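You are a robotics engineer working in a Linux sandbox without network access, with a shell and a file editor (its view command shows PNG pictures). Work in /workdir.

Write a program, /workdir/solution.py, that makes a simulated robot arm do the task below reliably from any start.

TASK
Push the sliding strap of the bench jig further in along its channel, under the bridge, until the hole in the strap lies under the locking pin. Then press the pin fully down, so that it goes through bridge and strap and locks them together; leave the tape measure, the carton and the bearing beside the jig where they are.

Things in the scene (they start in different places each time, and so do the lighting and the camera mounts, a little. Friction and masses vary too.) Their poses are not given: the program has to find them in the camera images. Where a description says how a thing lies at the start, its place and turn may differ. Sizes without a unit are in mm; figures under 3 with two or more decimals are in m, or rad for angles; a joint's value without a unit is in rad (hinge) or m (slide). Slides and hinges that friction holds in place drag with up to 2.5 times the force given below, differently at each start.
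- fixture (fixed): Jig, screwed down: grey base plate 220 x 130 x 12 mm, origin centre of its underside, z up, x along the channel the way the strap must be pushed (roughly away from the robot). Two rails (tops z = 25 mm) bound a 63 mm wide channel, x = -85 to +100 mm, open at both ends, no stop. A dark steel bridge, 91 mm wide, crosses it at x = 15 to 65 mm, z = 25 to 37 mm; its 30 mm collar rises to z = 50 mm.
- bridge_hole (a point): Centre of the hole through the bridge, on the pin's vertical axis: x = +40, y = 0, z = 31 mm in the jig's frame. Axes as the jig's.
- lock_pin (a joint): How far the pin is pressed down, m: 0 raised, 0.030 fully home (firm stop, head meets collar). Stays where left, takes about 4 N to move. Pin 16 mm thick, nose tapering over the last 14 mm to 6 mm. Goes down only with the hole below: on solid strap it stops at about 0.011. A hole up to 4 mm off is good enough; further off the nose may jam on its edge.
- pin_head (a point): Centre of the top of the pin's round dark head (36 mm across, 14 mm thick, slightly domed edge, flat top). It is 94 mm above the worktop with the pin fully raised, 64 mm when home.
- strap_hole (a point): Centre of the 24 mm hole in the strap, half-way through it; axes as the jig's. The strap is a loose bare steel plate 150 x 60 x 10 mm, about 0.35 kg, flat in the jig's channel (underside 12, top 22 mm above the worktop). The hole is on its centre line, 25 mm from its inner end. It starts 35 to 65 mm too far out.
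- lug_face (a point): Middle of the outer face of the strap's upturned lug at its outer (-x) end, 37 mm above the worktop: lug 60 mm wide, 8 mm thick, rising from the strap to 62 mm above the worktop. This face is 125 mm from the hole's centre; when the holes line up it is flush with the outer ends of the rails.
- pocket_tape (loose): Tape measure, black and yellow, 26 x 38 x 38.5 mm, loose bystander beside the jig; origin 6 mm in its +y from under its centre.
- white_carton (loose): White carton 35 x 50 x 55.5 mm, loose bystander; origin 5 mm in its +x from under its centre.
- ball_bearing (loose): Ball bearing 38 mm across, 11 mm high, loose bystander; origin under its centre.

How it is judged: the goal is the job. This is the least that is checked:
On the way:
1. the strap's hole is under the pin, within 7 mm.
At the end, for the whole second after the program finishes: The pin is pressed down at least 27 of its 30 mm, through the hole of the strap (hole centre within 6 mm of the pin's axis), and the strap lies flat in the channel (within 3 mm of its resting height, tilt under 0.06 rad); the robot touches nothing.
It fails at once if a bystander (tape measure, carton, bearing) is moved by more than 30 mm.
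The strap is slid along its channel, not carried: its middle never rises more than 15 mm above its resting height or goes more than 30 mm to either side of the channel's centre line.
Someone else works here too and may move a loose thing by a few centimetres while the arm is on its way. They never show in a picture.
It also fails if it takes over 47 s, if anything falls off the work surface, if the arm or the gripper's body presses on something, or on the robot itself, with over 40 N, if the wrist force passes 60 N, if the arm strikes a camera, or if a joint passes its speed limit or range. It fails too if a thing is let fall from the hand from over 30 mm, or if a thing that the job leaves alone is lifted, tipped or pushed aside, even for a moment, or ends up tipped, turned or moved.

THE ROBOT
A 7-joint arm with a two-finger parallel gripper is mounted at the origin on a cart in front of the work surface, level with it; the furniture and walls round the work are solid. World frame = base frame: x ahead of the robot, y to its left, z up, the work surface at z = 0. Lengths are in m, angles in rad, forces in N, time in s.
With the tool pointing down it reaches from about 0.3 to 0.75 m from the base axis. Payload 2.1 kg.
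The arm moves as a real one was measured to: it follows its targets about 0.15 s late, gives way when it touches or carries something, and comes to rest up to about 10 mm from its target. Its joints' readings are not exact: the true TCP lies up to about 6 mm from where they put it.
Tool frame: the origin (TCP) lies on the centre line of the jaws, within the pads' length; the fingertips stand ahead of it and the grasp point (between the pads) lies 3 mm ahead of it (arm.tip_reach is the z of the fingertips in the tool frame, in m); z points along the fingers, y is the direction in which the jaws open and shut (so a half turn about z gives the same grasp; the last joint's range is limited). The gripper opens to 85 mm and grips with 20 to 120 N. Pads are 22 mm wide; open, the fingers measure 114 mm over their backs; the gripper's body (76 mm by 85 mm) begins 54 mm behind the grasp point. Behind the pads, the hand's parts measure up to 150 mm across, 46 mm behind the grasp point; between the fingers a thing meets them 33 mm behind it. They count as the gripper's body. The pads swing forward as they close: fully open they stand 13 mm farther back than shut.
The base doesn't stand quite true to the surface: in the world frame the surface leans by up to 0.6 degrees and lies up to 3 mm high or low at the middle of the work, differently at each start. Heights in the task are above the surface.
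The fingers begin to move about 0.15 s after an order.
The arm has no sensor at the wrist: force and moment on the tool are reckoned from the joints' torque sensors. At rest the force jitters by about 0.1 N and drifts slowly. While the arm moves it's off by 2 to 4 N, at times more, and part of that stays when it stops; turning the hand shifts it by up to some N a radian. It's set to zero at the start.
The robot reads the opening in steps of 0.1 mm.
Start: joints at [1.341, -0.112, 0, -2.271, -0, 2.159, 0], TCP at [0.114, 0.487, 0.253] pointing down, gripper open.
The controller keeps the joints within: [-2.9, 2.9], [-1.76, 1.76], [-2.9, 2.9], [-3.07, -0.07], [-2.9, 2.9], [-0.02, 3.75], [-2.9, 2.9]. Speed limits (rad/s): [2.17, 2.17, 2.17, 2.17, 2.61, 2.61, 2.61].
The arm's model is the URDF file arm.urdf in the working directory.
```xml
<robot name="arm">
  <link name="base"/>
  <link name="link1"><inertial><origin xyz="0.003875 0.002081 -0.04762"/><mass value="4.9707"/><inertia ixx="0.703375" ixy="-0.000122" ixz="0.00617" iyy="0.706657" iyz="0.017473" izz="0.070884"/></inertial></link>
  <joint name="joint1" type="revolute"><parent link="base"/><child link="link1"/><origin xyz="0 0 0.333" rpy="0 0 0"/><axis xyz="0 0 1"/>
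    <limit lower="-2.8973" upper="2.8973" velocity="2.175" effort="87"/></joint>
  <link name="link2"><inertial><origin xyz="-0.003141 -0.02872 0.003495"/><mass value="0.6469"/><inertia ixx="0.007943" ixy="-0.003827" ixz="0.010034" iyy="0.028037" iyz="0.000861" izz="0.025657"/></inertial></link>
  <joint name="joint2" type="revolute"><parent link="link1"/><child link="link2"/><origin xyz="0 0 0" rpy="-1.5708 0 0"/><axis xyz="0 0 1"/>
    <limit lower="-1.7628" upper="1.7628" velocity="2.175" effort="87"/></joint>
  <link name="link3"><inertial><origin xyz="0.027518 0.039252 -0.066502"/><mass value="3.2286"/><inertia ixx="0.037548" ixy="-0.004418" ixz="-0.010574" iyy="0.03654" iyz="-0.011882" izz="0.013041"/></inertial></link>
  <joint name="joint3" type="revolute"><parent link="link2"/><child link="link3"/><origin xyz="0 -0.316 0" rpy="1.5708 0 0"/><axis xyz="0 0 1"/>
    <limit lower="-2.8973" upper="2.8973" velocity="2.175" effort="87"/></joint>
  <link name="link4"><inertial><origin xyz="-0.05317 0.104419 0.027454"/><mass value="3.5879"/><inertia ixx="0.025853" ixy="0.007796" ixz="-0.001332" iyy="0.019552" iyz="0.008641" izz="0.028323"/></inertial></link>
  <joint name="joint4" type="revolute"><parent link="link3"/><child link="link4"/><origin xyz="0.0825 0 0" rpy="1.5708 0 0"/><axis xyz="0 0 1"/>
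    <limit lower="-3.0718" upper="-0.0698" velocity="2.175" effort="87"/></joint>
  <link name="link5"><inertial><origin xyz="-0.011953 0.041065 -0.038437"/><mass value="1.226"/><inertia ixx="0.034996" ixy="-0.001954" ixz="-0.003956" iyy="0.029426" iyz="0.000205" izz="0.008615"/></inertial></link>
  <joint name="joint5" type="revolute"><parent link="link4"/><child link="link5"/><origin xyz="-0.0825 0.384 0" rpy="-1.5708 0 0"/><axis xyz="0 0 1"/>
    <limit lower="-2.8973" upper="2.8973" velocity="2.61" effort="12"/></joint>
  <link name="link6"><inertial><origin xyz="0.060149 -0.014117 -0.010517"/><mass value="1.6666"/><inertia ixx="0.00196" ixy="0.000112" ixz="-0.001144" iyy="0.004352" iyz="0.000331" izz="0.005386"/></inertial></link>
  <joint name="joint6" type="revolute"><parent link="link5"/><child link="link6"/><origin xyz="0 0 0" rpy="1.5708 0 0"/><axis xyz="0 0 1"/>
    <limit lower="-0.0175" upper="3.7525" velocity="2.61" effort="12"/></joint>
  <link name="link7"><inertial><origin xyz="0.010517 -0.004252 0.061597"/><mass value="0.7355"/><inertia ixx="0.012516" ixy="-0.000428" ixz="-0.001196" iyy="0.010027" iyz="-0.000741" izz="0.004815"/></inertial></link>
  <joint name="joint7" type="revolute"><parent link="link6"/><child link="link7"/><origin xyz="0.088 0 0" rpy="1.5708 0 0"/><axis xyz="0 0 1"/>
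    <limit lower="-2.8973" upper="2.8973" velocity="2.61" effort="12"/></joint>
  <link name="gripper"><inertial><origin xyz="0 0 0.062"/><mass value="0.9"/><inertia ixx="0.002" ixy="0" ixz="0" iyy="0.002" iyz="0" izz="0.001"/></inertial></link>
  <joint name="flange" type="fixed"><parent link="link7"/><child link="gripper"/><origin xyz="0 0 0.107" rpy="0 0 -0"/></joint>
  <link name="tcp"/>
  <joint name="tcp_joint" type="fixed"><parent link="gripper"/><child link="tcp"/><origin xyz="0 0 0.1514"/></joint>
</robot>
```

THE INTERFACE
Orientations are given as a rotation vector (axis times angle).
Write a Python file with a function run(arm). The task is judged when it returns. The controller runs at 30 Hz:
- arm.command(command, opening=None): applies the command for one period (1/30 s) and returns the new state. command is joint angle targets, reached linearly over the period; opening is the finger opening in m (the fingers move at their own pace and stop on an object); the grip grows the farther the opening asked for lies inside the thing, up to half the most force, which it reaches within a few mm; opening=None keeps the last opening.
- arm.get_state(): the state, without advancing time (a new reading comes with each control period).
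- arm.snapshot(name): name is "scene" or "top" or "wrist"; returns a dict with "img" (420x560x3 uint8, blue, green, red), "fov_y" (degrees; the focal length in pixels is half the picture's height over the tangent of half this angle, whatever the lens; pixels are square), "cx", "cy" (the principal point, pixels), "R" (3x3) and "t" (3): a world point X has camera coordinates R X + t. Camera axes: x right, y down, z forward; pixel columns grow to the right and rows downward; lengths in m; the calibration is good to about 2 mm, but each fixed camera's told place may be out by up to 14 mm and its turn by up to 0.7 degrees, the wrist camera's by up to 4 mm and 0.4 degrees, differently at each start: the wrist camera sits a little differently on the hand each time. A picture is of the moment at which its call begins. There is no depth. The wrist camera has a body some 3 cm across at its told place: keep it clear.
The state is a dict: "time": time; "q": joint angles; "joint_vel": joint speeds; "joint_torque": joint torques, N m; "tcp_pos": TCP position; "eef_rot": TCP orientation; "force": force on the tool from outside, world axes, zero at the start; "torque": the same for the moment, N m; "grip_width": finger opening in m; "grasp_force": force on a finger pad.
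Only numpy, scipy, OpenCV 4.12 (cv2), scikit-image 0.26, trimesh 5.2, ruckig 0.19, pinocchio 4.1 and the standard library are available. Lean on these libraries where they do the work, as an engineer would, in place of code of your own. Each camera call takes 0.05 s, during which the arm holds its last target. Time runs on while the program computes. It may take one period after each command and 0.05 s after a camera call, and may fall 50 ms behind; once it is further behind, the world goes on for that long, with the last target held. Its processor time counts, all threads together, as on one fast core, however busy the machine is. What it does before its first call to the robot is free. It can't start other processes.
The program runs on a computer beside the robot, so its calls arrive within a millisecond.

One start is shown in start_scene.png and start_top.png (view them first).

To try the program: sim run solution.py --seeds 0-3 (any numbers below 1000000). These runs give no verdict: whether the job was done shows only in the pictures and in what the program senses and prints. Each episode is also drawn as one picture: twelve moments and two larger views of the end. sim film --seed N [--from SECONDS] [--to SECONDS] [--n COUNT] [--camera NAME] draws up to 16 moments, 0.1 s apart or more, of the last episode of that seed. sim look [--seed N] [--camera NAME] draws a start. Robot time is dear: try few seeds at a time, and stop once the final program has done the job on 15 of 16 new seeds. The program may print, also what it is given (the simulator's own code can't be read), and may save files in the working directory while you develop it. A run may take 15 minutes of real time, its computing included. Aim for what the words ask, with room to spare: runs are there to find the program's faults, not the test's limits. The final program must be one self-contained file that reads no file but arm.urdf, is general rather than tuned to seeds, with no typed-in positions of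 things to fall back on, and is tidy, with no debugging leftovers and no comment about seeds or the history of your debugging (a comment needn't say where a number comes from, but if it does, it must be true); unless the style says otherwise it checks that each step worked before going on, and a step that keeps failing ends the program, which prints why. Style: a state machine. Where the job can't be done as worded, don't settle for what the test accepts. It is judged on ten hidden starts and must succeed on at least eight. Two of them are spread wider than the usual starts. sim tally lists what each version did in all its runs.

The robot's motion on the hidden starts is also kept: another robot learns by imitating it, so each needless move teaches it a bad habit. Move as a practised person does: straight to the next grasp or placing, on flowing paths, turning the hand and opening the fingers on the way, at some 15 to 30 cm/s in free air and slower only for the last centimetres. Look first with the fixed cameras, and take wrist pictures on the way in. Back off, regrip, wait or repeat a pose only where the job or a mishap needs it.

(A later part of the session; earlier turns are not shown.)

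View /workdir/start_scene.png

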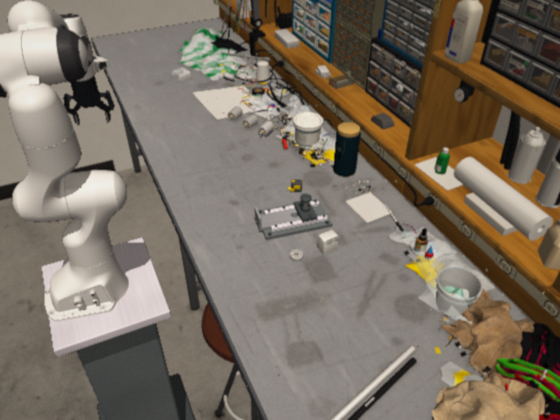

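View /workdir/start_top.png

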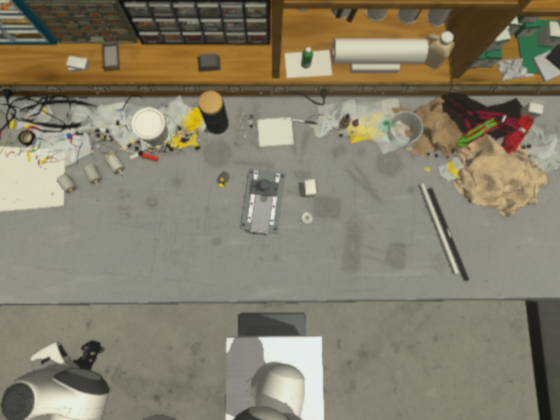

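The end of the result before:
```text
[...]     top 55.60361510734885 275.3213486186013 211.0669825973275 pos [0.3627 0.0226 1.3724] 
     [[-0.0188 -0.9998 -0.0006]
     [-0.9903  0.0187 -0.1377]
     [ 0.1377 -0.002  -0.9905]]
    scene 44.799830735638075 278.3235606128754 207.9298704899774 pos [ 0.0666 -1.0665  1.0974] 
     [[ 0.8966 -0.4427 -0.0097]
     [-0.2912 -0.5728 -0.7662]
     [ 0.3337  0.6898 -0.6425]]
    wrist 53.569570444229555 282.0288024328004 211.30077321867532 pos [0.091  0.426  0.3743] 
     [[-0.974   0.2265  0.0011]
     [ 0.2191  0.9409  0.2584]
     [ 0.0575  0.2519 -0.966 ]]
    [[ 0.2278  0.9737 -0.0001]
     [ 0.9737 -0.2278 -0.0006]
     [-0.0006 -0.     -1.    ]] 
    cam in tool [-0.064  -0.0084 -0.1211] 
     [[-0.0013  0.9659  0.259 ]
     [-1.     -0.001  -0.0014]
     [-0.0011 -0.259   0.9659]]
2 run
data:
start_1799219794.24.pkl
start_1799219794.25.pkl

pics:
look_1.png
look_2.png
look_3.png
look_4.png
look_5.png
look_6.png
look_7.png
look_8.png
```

```bash
cd /workdir; cat > dev/v.py <<'E'
import pickle,glob,cv2,numpy as np
out=[]
for f in sorted(glob.glob('data/start_*')):
    s,d=pickle.load(open(f,'rb'))
    row=[]
    for n in ('top','scene'):
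        c=d[n];f_=210/np.tan(np.radians(c['fov_y']/2));K=np.array([[f_,0,c['cx']],[0,f_,c['cy']],[0,0,1]])
        A=np.array([[0,-.0007,.85],[-.0007,0,.25],[0,0,.02],[0,0,1]])
        H=K@np.c_[c['R'],c['t']]@A
        row.append(cv2.warpPerspective(c['img'],H,(714,714),flags=cv2.WARP_INVERSE_MAP|cv2.INTER_CUBIC))
    out.append(np.hstack(row))
cv2.imwrite('m.png',np.vstack(out))
E
python dev/v.py
```

View /workdir/m.png

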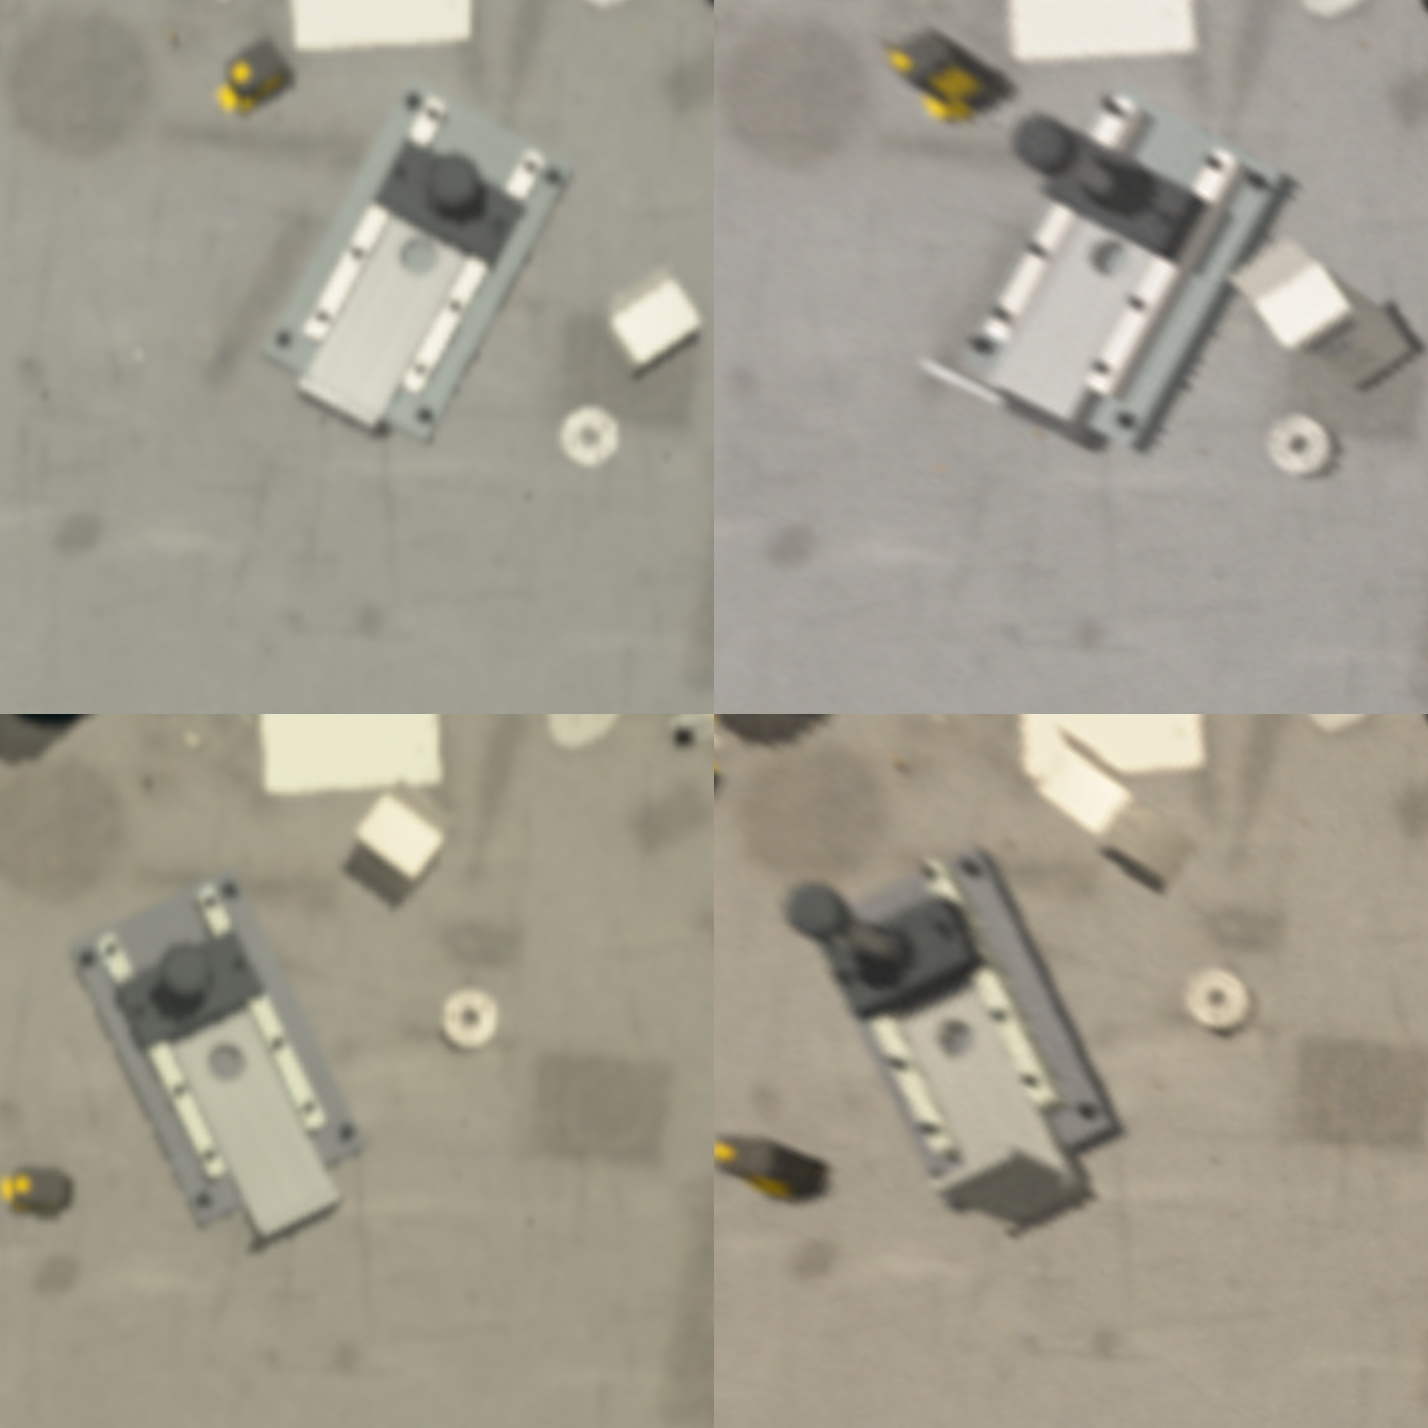

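```bash
cd /workdir; cat > dev/base.py <<'E'
import numpy as np, cv2, pinocchio as pin
from scipy.spatial.transform import Rotation
cv2.setNumThreads(1)
def Rz(a):
    c,s=np.cos(a),np.sin(a); return np.array([[c,-s,0],[s,c,0],[0,0,1.]])
def Kof(c):
    f=c['img'].shape[0]/2/np.tan(np.radians(c['fov_y']/2)); return np.array([[f,0,c['cx']],[0,f,c['cy']],[0,0,1]])
def coarse(c):
    st=.003
    X,Y=np.meshgrid(np.arange(-.093,.1051,st),np.arange(-.063,.0631,st))
    T=np.zeros(X.shape,np.float32)
    T[(abs(Y)<.0315)&(X<.015)]=.5
    T[(abs(Y)>.0315)&(abs(Y)<.0455)&(X>-.085)&(X<.1)]=1
    T[(abs(Y)<.0455)&(X>.015)&(X<.065)]=-1
    T=cv2.GaussianBlur(T,(0,0),.8)
    g=cv2.cvtColor(c['img'],cv2.COLOR_BGR2GRAY).astype(np.float32)
    P=Kof(c)@np.c_[c['R'],c['t']]; best=(-1,)
    n=300
    for a in np.radians(np.arange(-72,73,4)):
        R=Rz(a);o=np.array([.55,0,.03])-R@[n/2*st,n/2*st,0]
        H=P@np.r_[np.c_[R[:,0]*st,R[:,1]*st,o],[[0,0,1]]]
        w=cv2.warpPerspective(g,H,(n,n),flags=cv2.WARP_INVERSE_MAP|cv2.INTER_LINEAR)
        _,v,_,l=cv2.minMaxLoc(cv2.matchTemplate(w,T,cv2.TM_CCOEFF_NORMED))
        if v>best[0]: best=(v,o+R@[l[0]*st+.093,l[1]*st+.063,-.03],a)
    return best
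model=pin.buildModelFromUrdf('arm.urdf');data=model.createData();fid=model.getFrameId('tcp')
def ik(q,p,R):
    q=q.copy()
    for i in range(10):
        J=pin.computeFrameJacobian(model,data,q,fid,pin.LOCAL_WORLD_ALIGNED);M=pin.updateFramePlacement(model,data,fid)
        e=np.r_[p-M.translation,pin.log3(R@M.rotation.T)]
        J=np.r_[J,[[0,0,1,0,0,0,0]]];e=np.r_[e,-q[2]]
        q+=np.linalg.solve(J,e)
        if abs(e).max()<1e-6:break
    return q
def tool(a): return Rz(a)@np.diag([1.,-1,-1])
E
cat dev/base.py > dev/ex1.py; cat >> dev/ex1.py <<'E'
import pickle,time
def run(arm):
    np.set_printoptions(precision=4,suppress=True)
    s=arm.get_state(); shots=[];log=[]
    top=arm.snapshot('top');sc=arm.snapshot('scene');v,o,a=coarse(top);print(v,o,a,arm.get_state()['time'])
    q=s['q'].copy();p=s['tcp_pos'].copy();yaw=q[0]
    def go(p1,y1,T,op=None,n=0,hold=12):
        nonlocal q,p,yaw
        N=int(T*30)
        for i in range(1,N+1+hold):
            u=min(i/N,1);u=u**3*(10-15*u+6*u*u)
            pp=p+(p1-p)*u
            q=ik(q,pp,tool(yaw+(y1-yaw)*u));s=arm.command(q,op);log.append((s,q,pp))
            if n and i>N*.5 and i%n==0 and i<N: shots.append((s,arm.snapshot('wrist')))
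        p=p1;yaw=y1;shots.append((s,arm.snapshot('wrist')));print(s['time'],s['tcp_pos']-p1,s['force'],s['grip_width'])
    W=lambda x,y,z:o+Rz(a)@[x,y,z]
    go(W(-.05,0,.22),a,3,.085,12)
    go(W(-.1,0,.15),a,1,0)
    go(W(-.185,0,.11),a,1,0)
    go(W(-.185,0,.055),a,1,0)
    go(W(-.135,0,.055),a,1,0)
    go(W(-.11,0,.055),a,1,0)
    go(W(-.13,0,.14),a,1,0)
    go(W(.04,0,.14),a,1.5,0)
    pickle.dump((top,sc,o,a,shots,log),open(f'data/ex1_{time.time():.2f}.pkl','wb'))
E
python - <<'E'
import sys;sys.path.insert(0,'dev')
from base import *
import pickle,glob,time
for f in sorted(glob.glob('data/start_*')):
    s,d=pickle.load(open(f,'rb'));t=time.time();print(coarse(d['top']),time.time()-t)
E
sim run dev/ex1.py --seeds 1
```

```text
(0.9322734475135803, array([ 0.67235073, -0.04466877,  0.        ]), np.float64(-0.4886921905584123)) 0.08018040657043457
(0.8981704711914062, array([0.62000688, 0.0983821 , 0.        ]), np.float64(0.4886921905584123)) 0.06561040878295898
seed 1: ran (15.7 s)
  peaks (forces smoothed over 0.04 s; joint_speed as a share of its limit): {'wrist_N': 2.6, 'joint_speed': 0.4}
  printed:
    0.8981704711914062 [0.62   0.0984 0.    ] 0.4886921905584123 0.1
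    3.7 [-0.001  -0.0003 -0.0004] [-2.9714  1.2328 -0.03  ] 0.08503000000000001
    5.15 [-0.0017  0.     -0.0021] [-2.3001  0.391   1.3117] 0.0
    6.6 [-0.0003  0.0005 -0.0033] [-3.4428  1.0074 -0.6286] 0.0
    8.05 [-0.0053 -0.0001  0.0011] [-1.8775 -0.089   1.0466] 0.0
    9.5 [-0.0015 -0.0023  0.0016] [-3.2068 -0.7205  0.9704] 0.0
    10.95 [-0.0019 -0.0026  0.002 ] [-2.1227 -0.0691  0.8058] 0.0
    12.4 [ 0.0036  0.0018 -0.0027] [-1.3046 -0.7066  0.4716] 0.0
    14.35 [-0.0012 -0.0016  0.0003] [-2.8496  0.984  -0.7525] 0.0
seed 1 drawn, picture: /workdir/pics/film_3_1.png
1 run
```

```bash
cd /workdir; python -c "
import pickle,glob,cv2,numpy as np
top,sc,o,a,shots,log=pickle.load(open(sorted(glob.glob('data/ex1*'))[-1],'rb'))
ims=[c['img'] for s,c in shots];print(len(ims))
ims+=[ims[0]*0]*(12-len(ims))
cv2.imwrite('m.png',np.vstack([np.hstack(ims[i:i+3]) for i in (0,3,6,9)]))"
```

View /workdir/m.png

View /workdir/pics/film_3_1.png

```text
12
```

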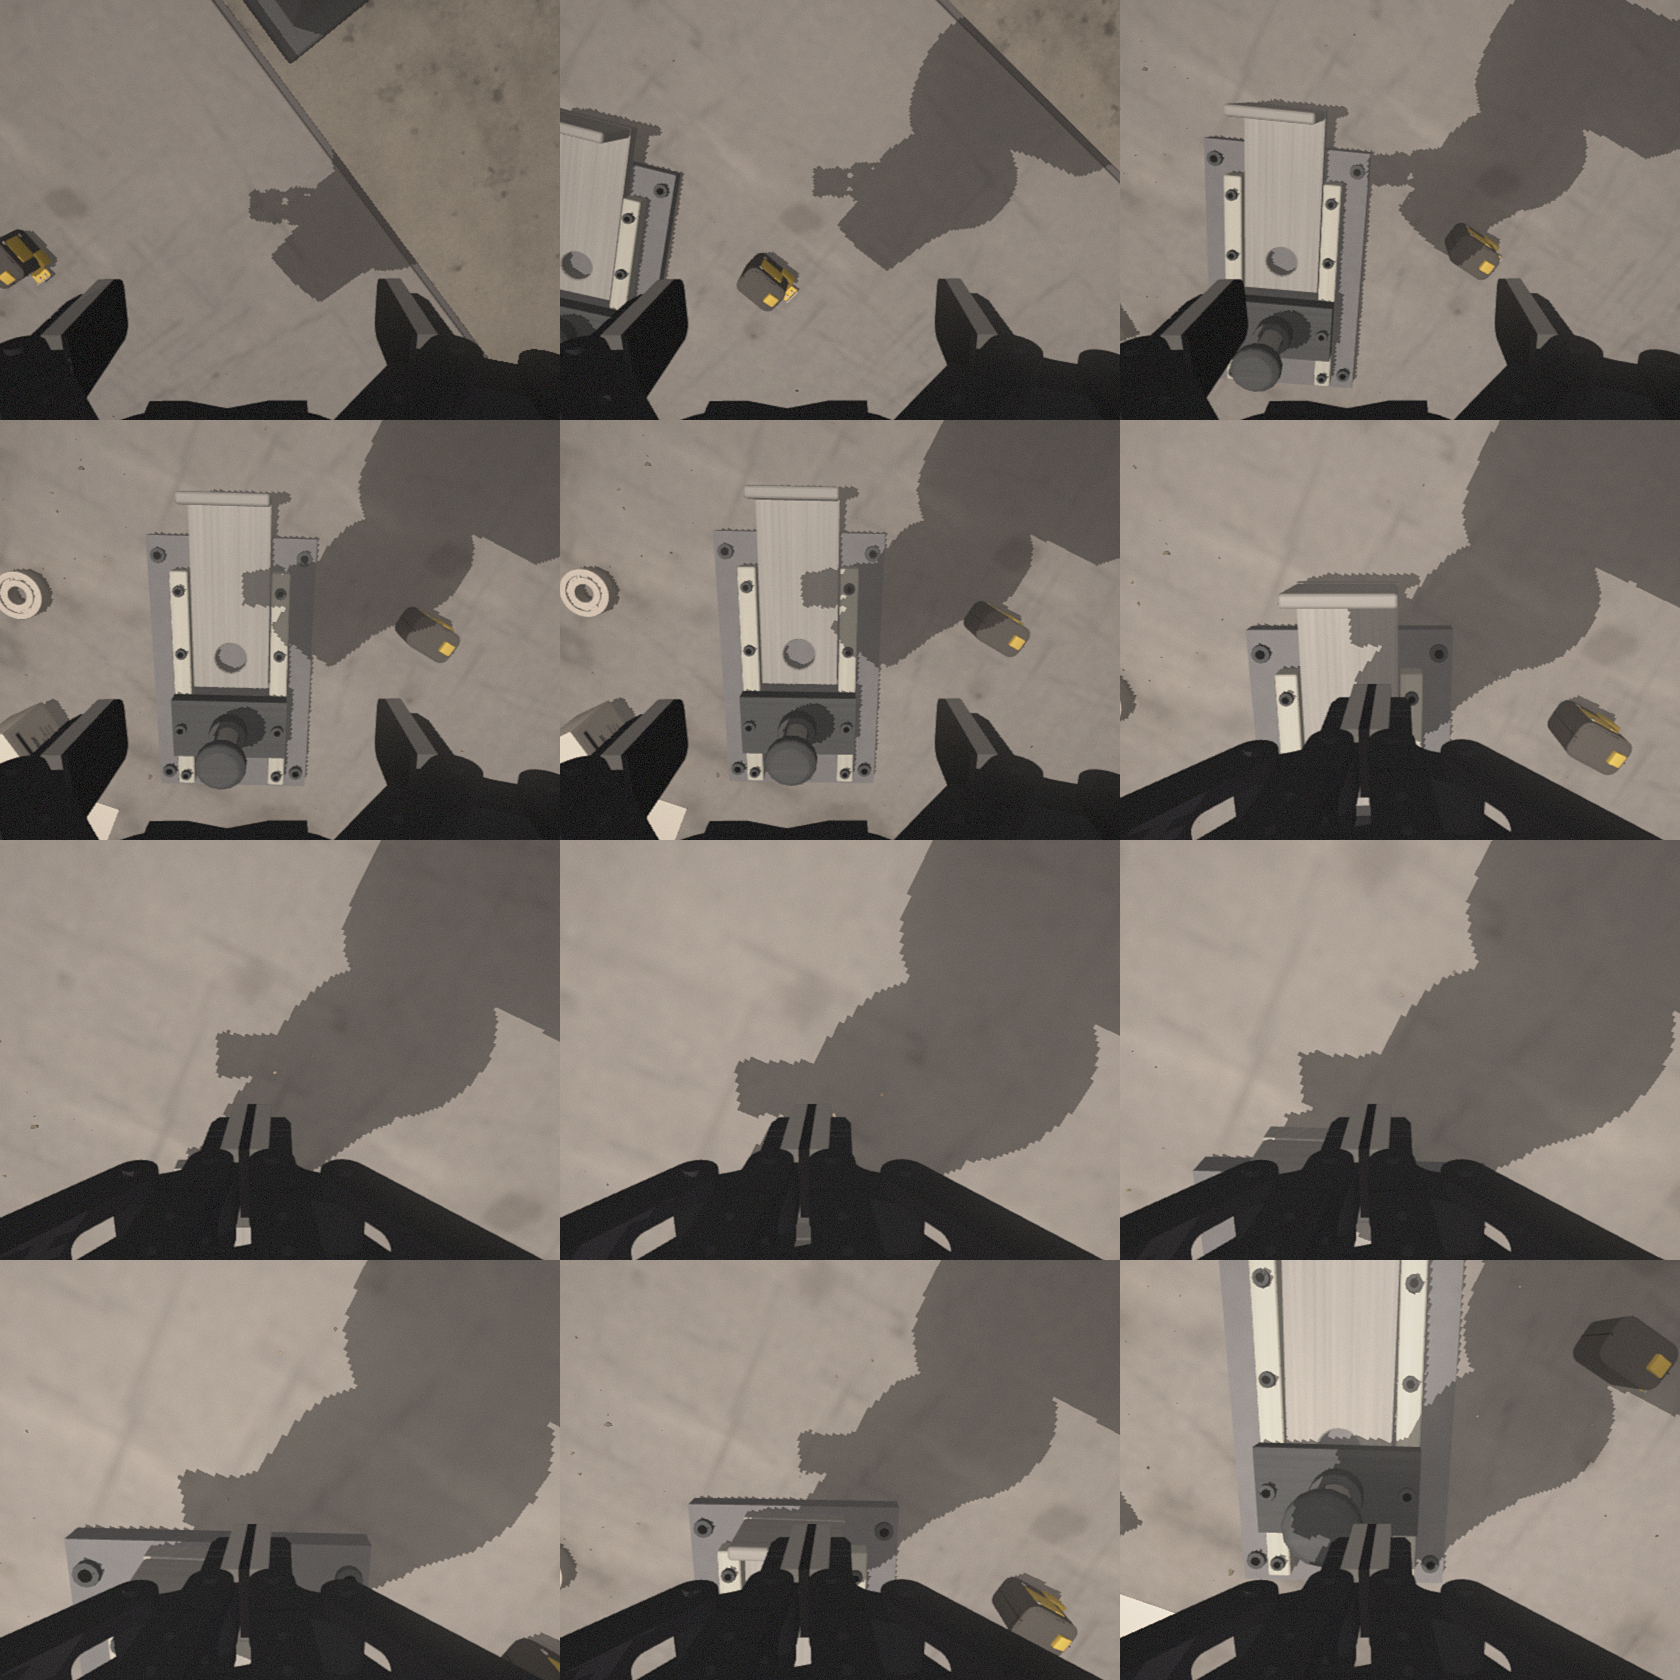

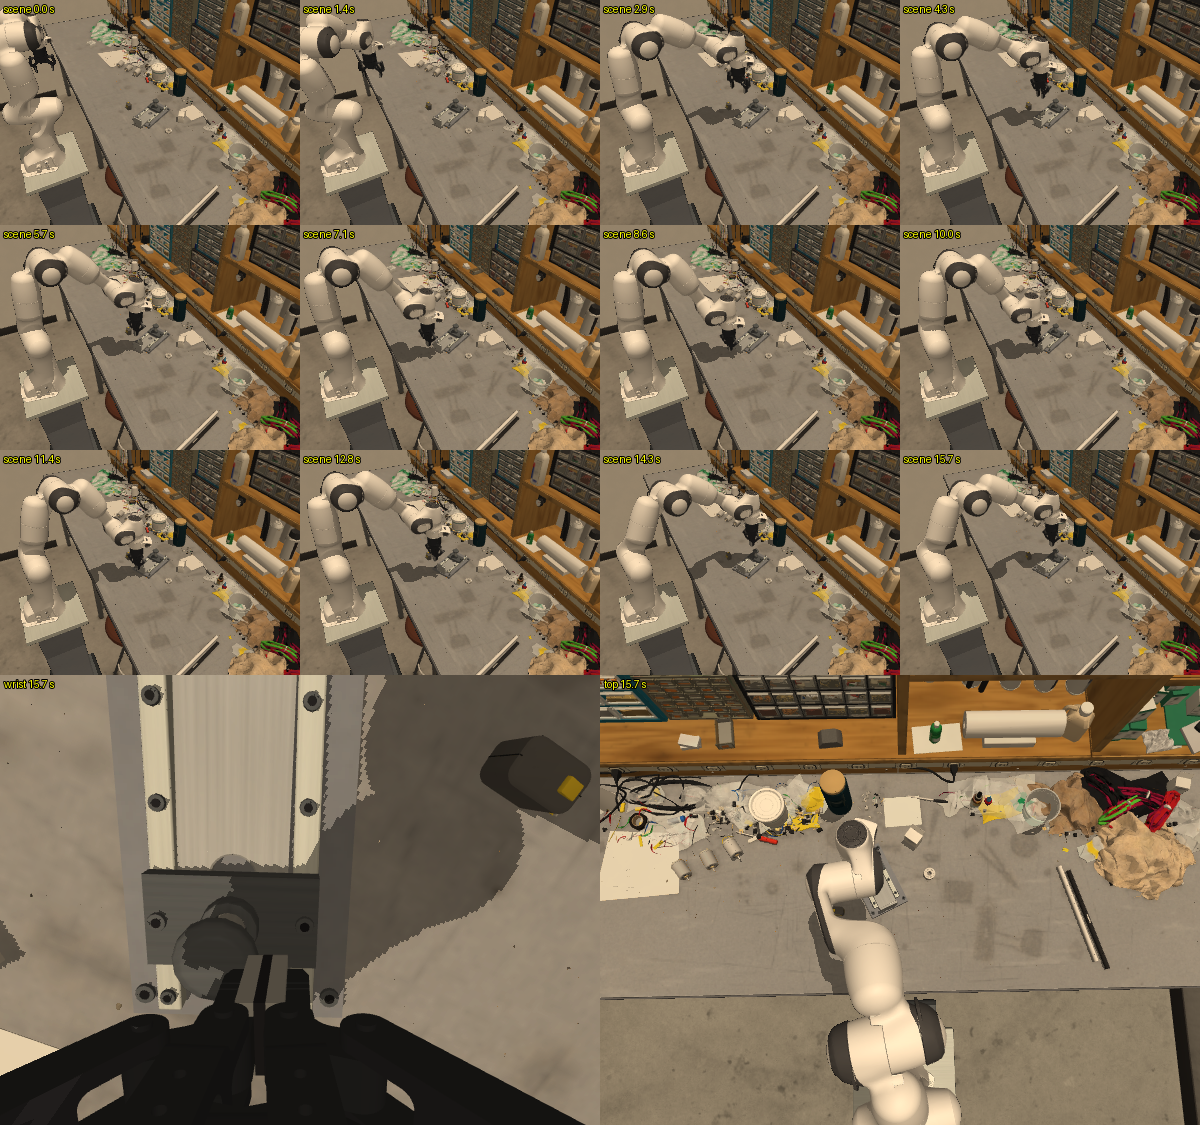

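```bash
cd /workdir; python -c "
import pickle,glob,cv2,numpy as np
top,sc,o,a,shots,log=pickle.load(open(sorted(glob.glob('data/ex1*'))[-1],'rb'))
ims=[c['img'] for s,c in shots]
Z=lambda i,x,y,w,h,k:cv2.resize(i[y:y+h,x:x+w],None,fx=k,fy=k,interpolation=cv2.INTER_CUBIC)
g=lambda i:(255*(i/255.)**.6).astype(np.uint8)
a=Z(ims[4],130,50,200,340,4)
b=np.vstack([Z(g(ims[4]),50,260,100,85,8),Z(g(ims[4]),360,260,100,85,8)])
cv2.imwrite('m.png',np.hstack([a,b]))
cv2.imwrite('m2.png',np.vstack([Z(g(ims[5]),100,130,280,210,4),Z(g(ims[10]),100,210,280,150,4)]))
"
```

View /workdir/m.png

View /workdir/m2.png

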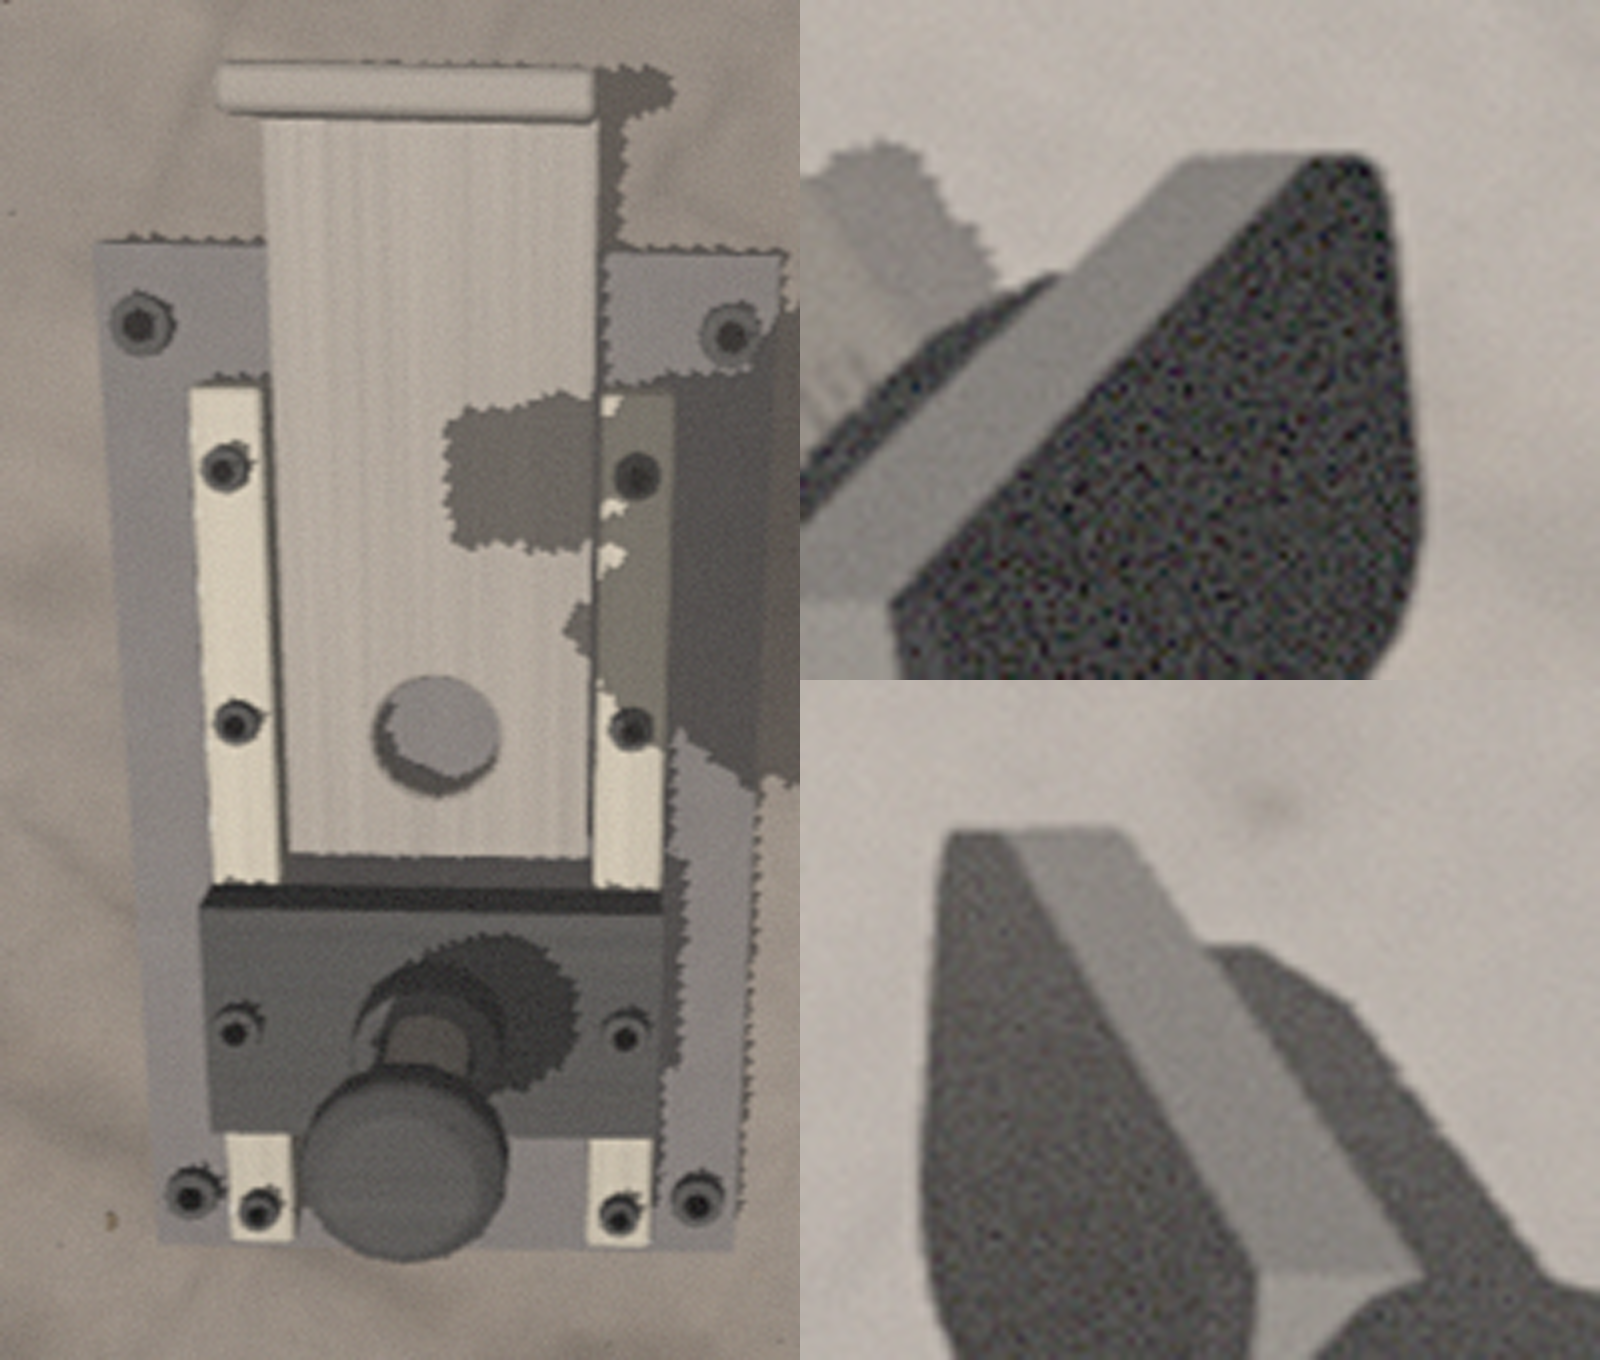

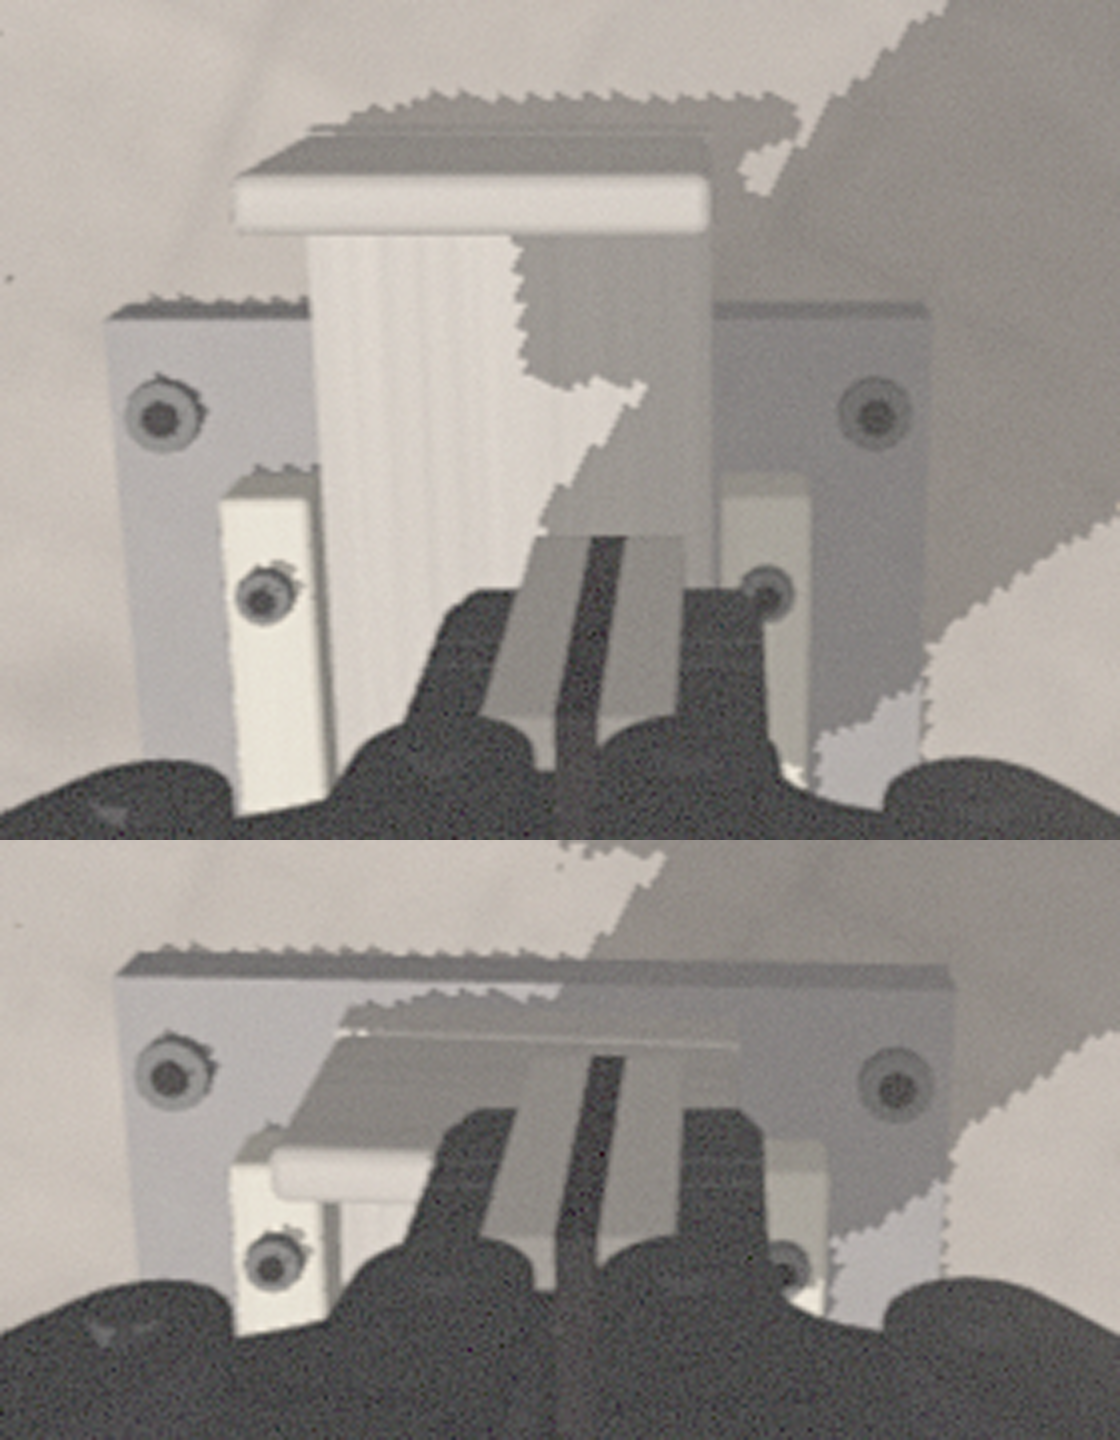

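```bash
cd /workdir; cat > dev/ba.py <<'E'
import sys;sys.path.insert(0,'dev')
from base import *
import pickle,glob
from scipy.optimize import least_squares
np.set_printoptions(precision=2,suppress=True,linewidth=150)
top,sc,o,a,shots,log=pickle.load(open(sorted(glob.glob('data/ex1*'))[-1],'rb'))
z4=lambda p,x,y:(np.array(p)+.5)/4-.5+[x,y]
C={4:(np.array([[-110,-65,12],[-110,65,12],[110,-65,12],[110,65,12],[15,-45.5,37],[15,45.5,37],[65,-45.5,37],[65,45.5,37],[-85,-45.5,25],[-85,45.5,25]]),
 z4([(95,242),(783,253),(158,1243),(735,1249),(201,907),(661,913),(212,1131),(654,1138),(189,388),(675,395)],130,50)),
 5:(np.array([[-110,-65,12],[-110,65,12],[-85,-45.5,25],[-85,45.5,25]]),z4([(105,319),(931,318),(219,498),(812,497)],100,130)),
 10:(np.array([[-110,-65,12],[-110,65,12],[-85,-45.5,25],[-85,45.5,25]]),z4([(116,975-840),(955,989-840),(230,1163-840),(830,1174-840)],100,210))}
def scr(v): 
    bx,by,bz,r1,r2,r3,ry,rz,gx,gz=v
    return np.array([[x,s*y,z] for x,y,z in[(-bx,by,bz),(bx,by,bz),(r1,ry,rz),(r2,ry,rz),(r3,ry,rz),(gx,ry,gz)] for s in(-1,1)])
v0=np.array([98,53,16,-70,-15,88,38.5,28,40,40.])
def proj(c,x,P):
    W=(P/1000)@Rotation.from_rotvec(x[3:]).as_matrix().T+x[:3];u=(W@c['R'].T+c['t'])@Kof(c).T;return u[:,:2]/u[:,2:]
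c=shots[4][1]
x=least_squares(lambda x:(proj(c,x,C[4][0])-C[4][1]).ravel(),np.r_[o,0,0,a]);print(x.x*1000,o*1000,a,x.fun);x=x.x
obs={};ims=[]
for i in (1,2,3,4,5,9,10,11):
    c=shots[i][1];g=np.log(cv2.cvtColor(c['img'],cv2.COLOR_BGR2GRAY).astype(np.float32)+5);im=c['img'].copy();L=[]
    for k,u in enumerate(proj(c,x,scr(v0))):
        if not(15<u[0]<545 and 15<u[1]<400):continue
        d=((o+Rz(a)@scr(v0)[k]/1000)@c['R'].T+c['t'])[2];s=416*.0018/d
        D=cv2.GaussianBlur(g,(0,0),s)-cv2.GaussianBlur(g,(0,0),s*1.6)
        x0,y0=np.int32(u)-9;w=D[y0:y0+19,x0:x0+19];j=np.unravel_index(w.argmin(),w.shape);X,Y=x0+j[1],y0+j[0]
        f=lambda a,b,c:.5*(a-c)/(a-2*b+c)
        p=np.array([X+f(*D[Y,X-1:X+2]),Y+f(*D[Y-1:Y+2,X])]);print(i,k,p-u,w.min())
        ok=not((i==1 and k not in(1,5,7)) or(i==2 and k in(2,8,10)) or (i==5 and k not in(0,1,4)) or (i==9 and k!=0) or (i==10 and k not in(0,1,4)))
        if ok:L.append((k,p));cv2.circle(im,np.int32(p),6,(0,0,255))
    obs[i]=L;ims.append(im)
cv2.imwrite('m.png',np.vstack([np.hstack(ims[:4]),np.hstack(ims[4:])]))
I=list(obs)
def res(z):
    r=[];xs=z[16:].reshape(-1,6)
    for n,i in enumerate(I):
        c=shots[i][1];x=z[10:16]+xs[n]
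        r+=[((proj(c,x,scr(z[:10]))[k]-p)/.25) for k,p in obs[i]]
        if i in C:r.append((proj(c,x,C[i][0])-C[i][1]).ravel()/.4)
        r.append(xs[n]/[.002,.002,.002,.002,.002,.002])
    return np.concatenate(r)
z=least_squares(res,np.r_[v0,x,np.zeros(6*len(I))],loss='soft_l1',x_scale='jac');print(z.x[:10],z.cost,len(z.fun));print(z.x[10:].reshape(-1,6)*1000)
print(np.sqrt(np.diag(np.linalg.inv(z.jac.T@z.jac)))[:10])
E
python dev/ba.py
```

```text
[639.2   77.38   3.29 -13.32   2.35 471.14] [620.01  98.38   0.  ] 0.4886921905584123 [-0.21  0.07 -0.62  0.74  0.34 -0.21 -0.34  0.34 -0.42 -0.21  0.66  0.17 -0.15 -0.15  0.66 -0.23 -0.31 -0.55  0.44  0.04]
1 1 [ 7.92 -8.21] -0.1589818
1 3 [ 7.39 -6.94] -0.037533283
1 5 [0.04 9.3 ] -0.32936144
1 7 [0.77 4.15] -0.34806156
1 9 [ 1.19 -0.64] -0.032957077
1 11 [  2.11 -10.61] -0.21885753
2 0 [-4.    6.59] -0.26969862
2 1 [4.17 7.28] -0.18975067
2 2 [0.77 1.86] -0.19499946
2 3 [4.19 1.2 ] -0.3030095
2 4 [-0.22  3.53] -0.32551098
2 5 [0.68 3.58] -0.31003046
2 6 [-0.18 -2.  ] -0.35289812
2 7 [ 0.97 -1.98] -0.36042833
2 8 [-9.58  0.29] -0.18904638
2 9 [0.5  6.05] -0.32331944
2 10 [-4.73 -8.61] -0.020982742
2 11 [0.36 4.45] -0.20196915
3 0 [-4.62  4.33] -0.2113142
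3 1 [3.94 3.97] -0.14519262
3 2 [-3.95 -1.74] -0.3019333
3 3 [ 3.55 -1.53] -0.29942584
3 4 [-0.59  0.76] -0.29678774
3 5 [-0.29 -0.1 ] -0.18177366
3 6 [-0.87 -4.83] -0.35506248
3 7 [ 0.25 -4.89] -0.30012178
3 8 [-0.31  3.62] -0.34033823
3 9 [0.09 3.56] -0.33680344
3 10 [-0.86  1.9 ] -0.22944546
3 11 [0.15 1.68] -0.1996479
4 0 [-4.74  4.02] -0.19631338
4 1 [3.55 3.97] -0.16587162
4 2 [-4.16 -2.08] -0.30674076
4 3 [ 3.5  -1.91] -0.3105154
4 4 [-0.85  0.47] -0.28716373
4 5 [-0.25  0.66] -0.19896603
4 6 [-1.   -5.16] -0.34410143
4 7 [ 0.29 -5.47] -0.28348112
4 8 [-0.45  3.14] -0.34120512
4 9 [-0.2   3.16] -0.33312845
4 10 [-1.04  1.42] -0.22021341
4 11 [-0.17  1.24] -0.20091867
5 0 [-0.28  6.04] -0.2807498
5 1 [9.25 5.54] -0.1779697
5 4 [4.04 1.98] -0.34990263
5 5 [5.2  1.16] -0.22324109
5 6 [ 1.06 10.07] -0.015825033
5 7 [-8.13  4.3 ] -0.016587734
9 0 [ 6.33 10.53] -0.2739644
9 1 [ 8.   13.12] -0.05697465
9 4 [-10.26  -4.22] -0.13645387
9 5 [ 2.51 -5.88] -0.0104625225
10 0 [1.68 6.41] -0.28939104
10 1 [12.7   6.15] -0.15222263
10 4 [6.34 2.51] -0.34123945
10 5 [7.64 1.21] -0.17496657
10 6 [-0.1  -6.46] -0.015974045
10 7 [-1.38  7.08] -0.021309376
11 2 [-6.73 -2.31] -0.2867937
11 3 [ 3.98 -2.78] -0.30172563
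11 4 [-2.99 -0.47] -0.2344904
11 5 [-1.41 -0.53] -0.2134161
11 6 [-3.12 -8.44] -0.2678895
11 7 [-0.74 -8.39] -0.22776985
11 8 [-1.53  5.29] -0.3311
11 9 [3.34 3.2 ] -0.14060903
11 10 [-2.78  2.11] -0.22254753
11 11 [-0.89  1.89] -0.16408753
[ 95.17  56.12  17.44 -70.15 -20.03  89.81  38.52  30.19  39.7   43.07] 148.04147300858912 190
[[638.85  79.81   3.24 -15.26   1.81 472.15]
 [ -2.53   4.26  12.16  -0.03   0.04  -0.21]
 [  1.93  -0.61   0.56   0.11  -0.42  -0.28]
 [  0.53  -2.37  -0.03   0.47  -0.26   0.2 ]
 [  0.55  -2.58  -0.4    0.57   0.02  -0.47]
 [ -0.25   0.51  -0.87   0.06  -0.09   0.17]
 [ -0.72   3.32  -0.94   0.03  -0.07  -0.17]
 [ -0.89   1.79  -0.49   0.16  -0.06  -0.08]
 [  0.97  -2.95   0.04  -1.8    0.91   0.89]]
[0.1  0.09 0.25 0.17 0.2  0.3  0.08 0.41 0.32 0.54]
```

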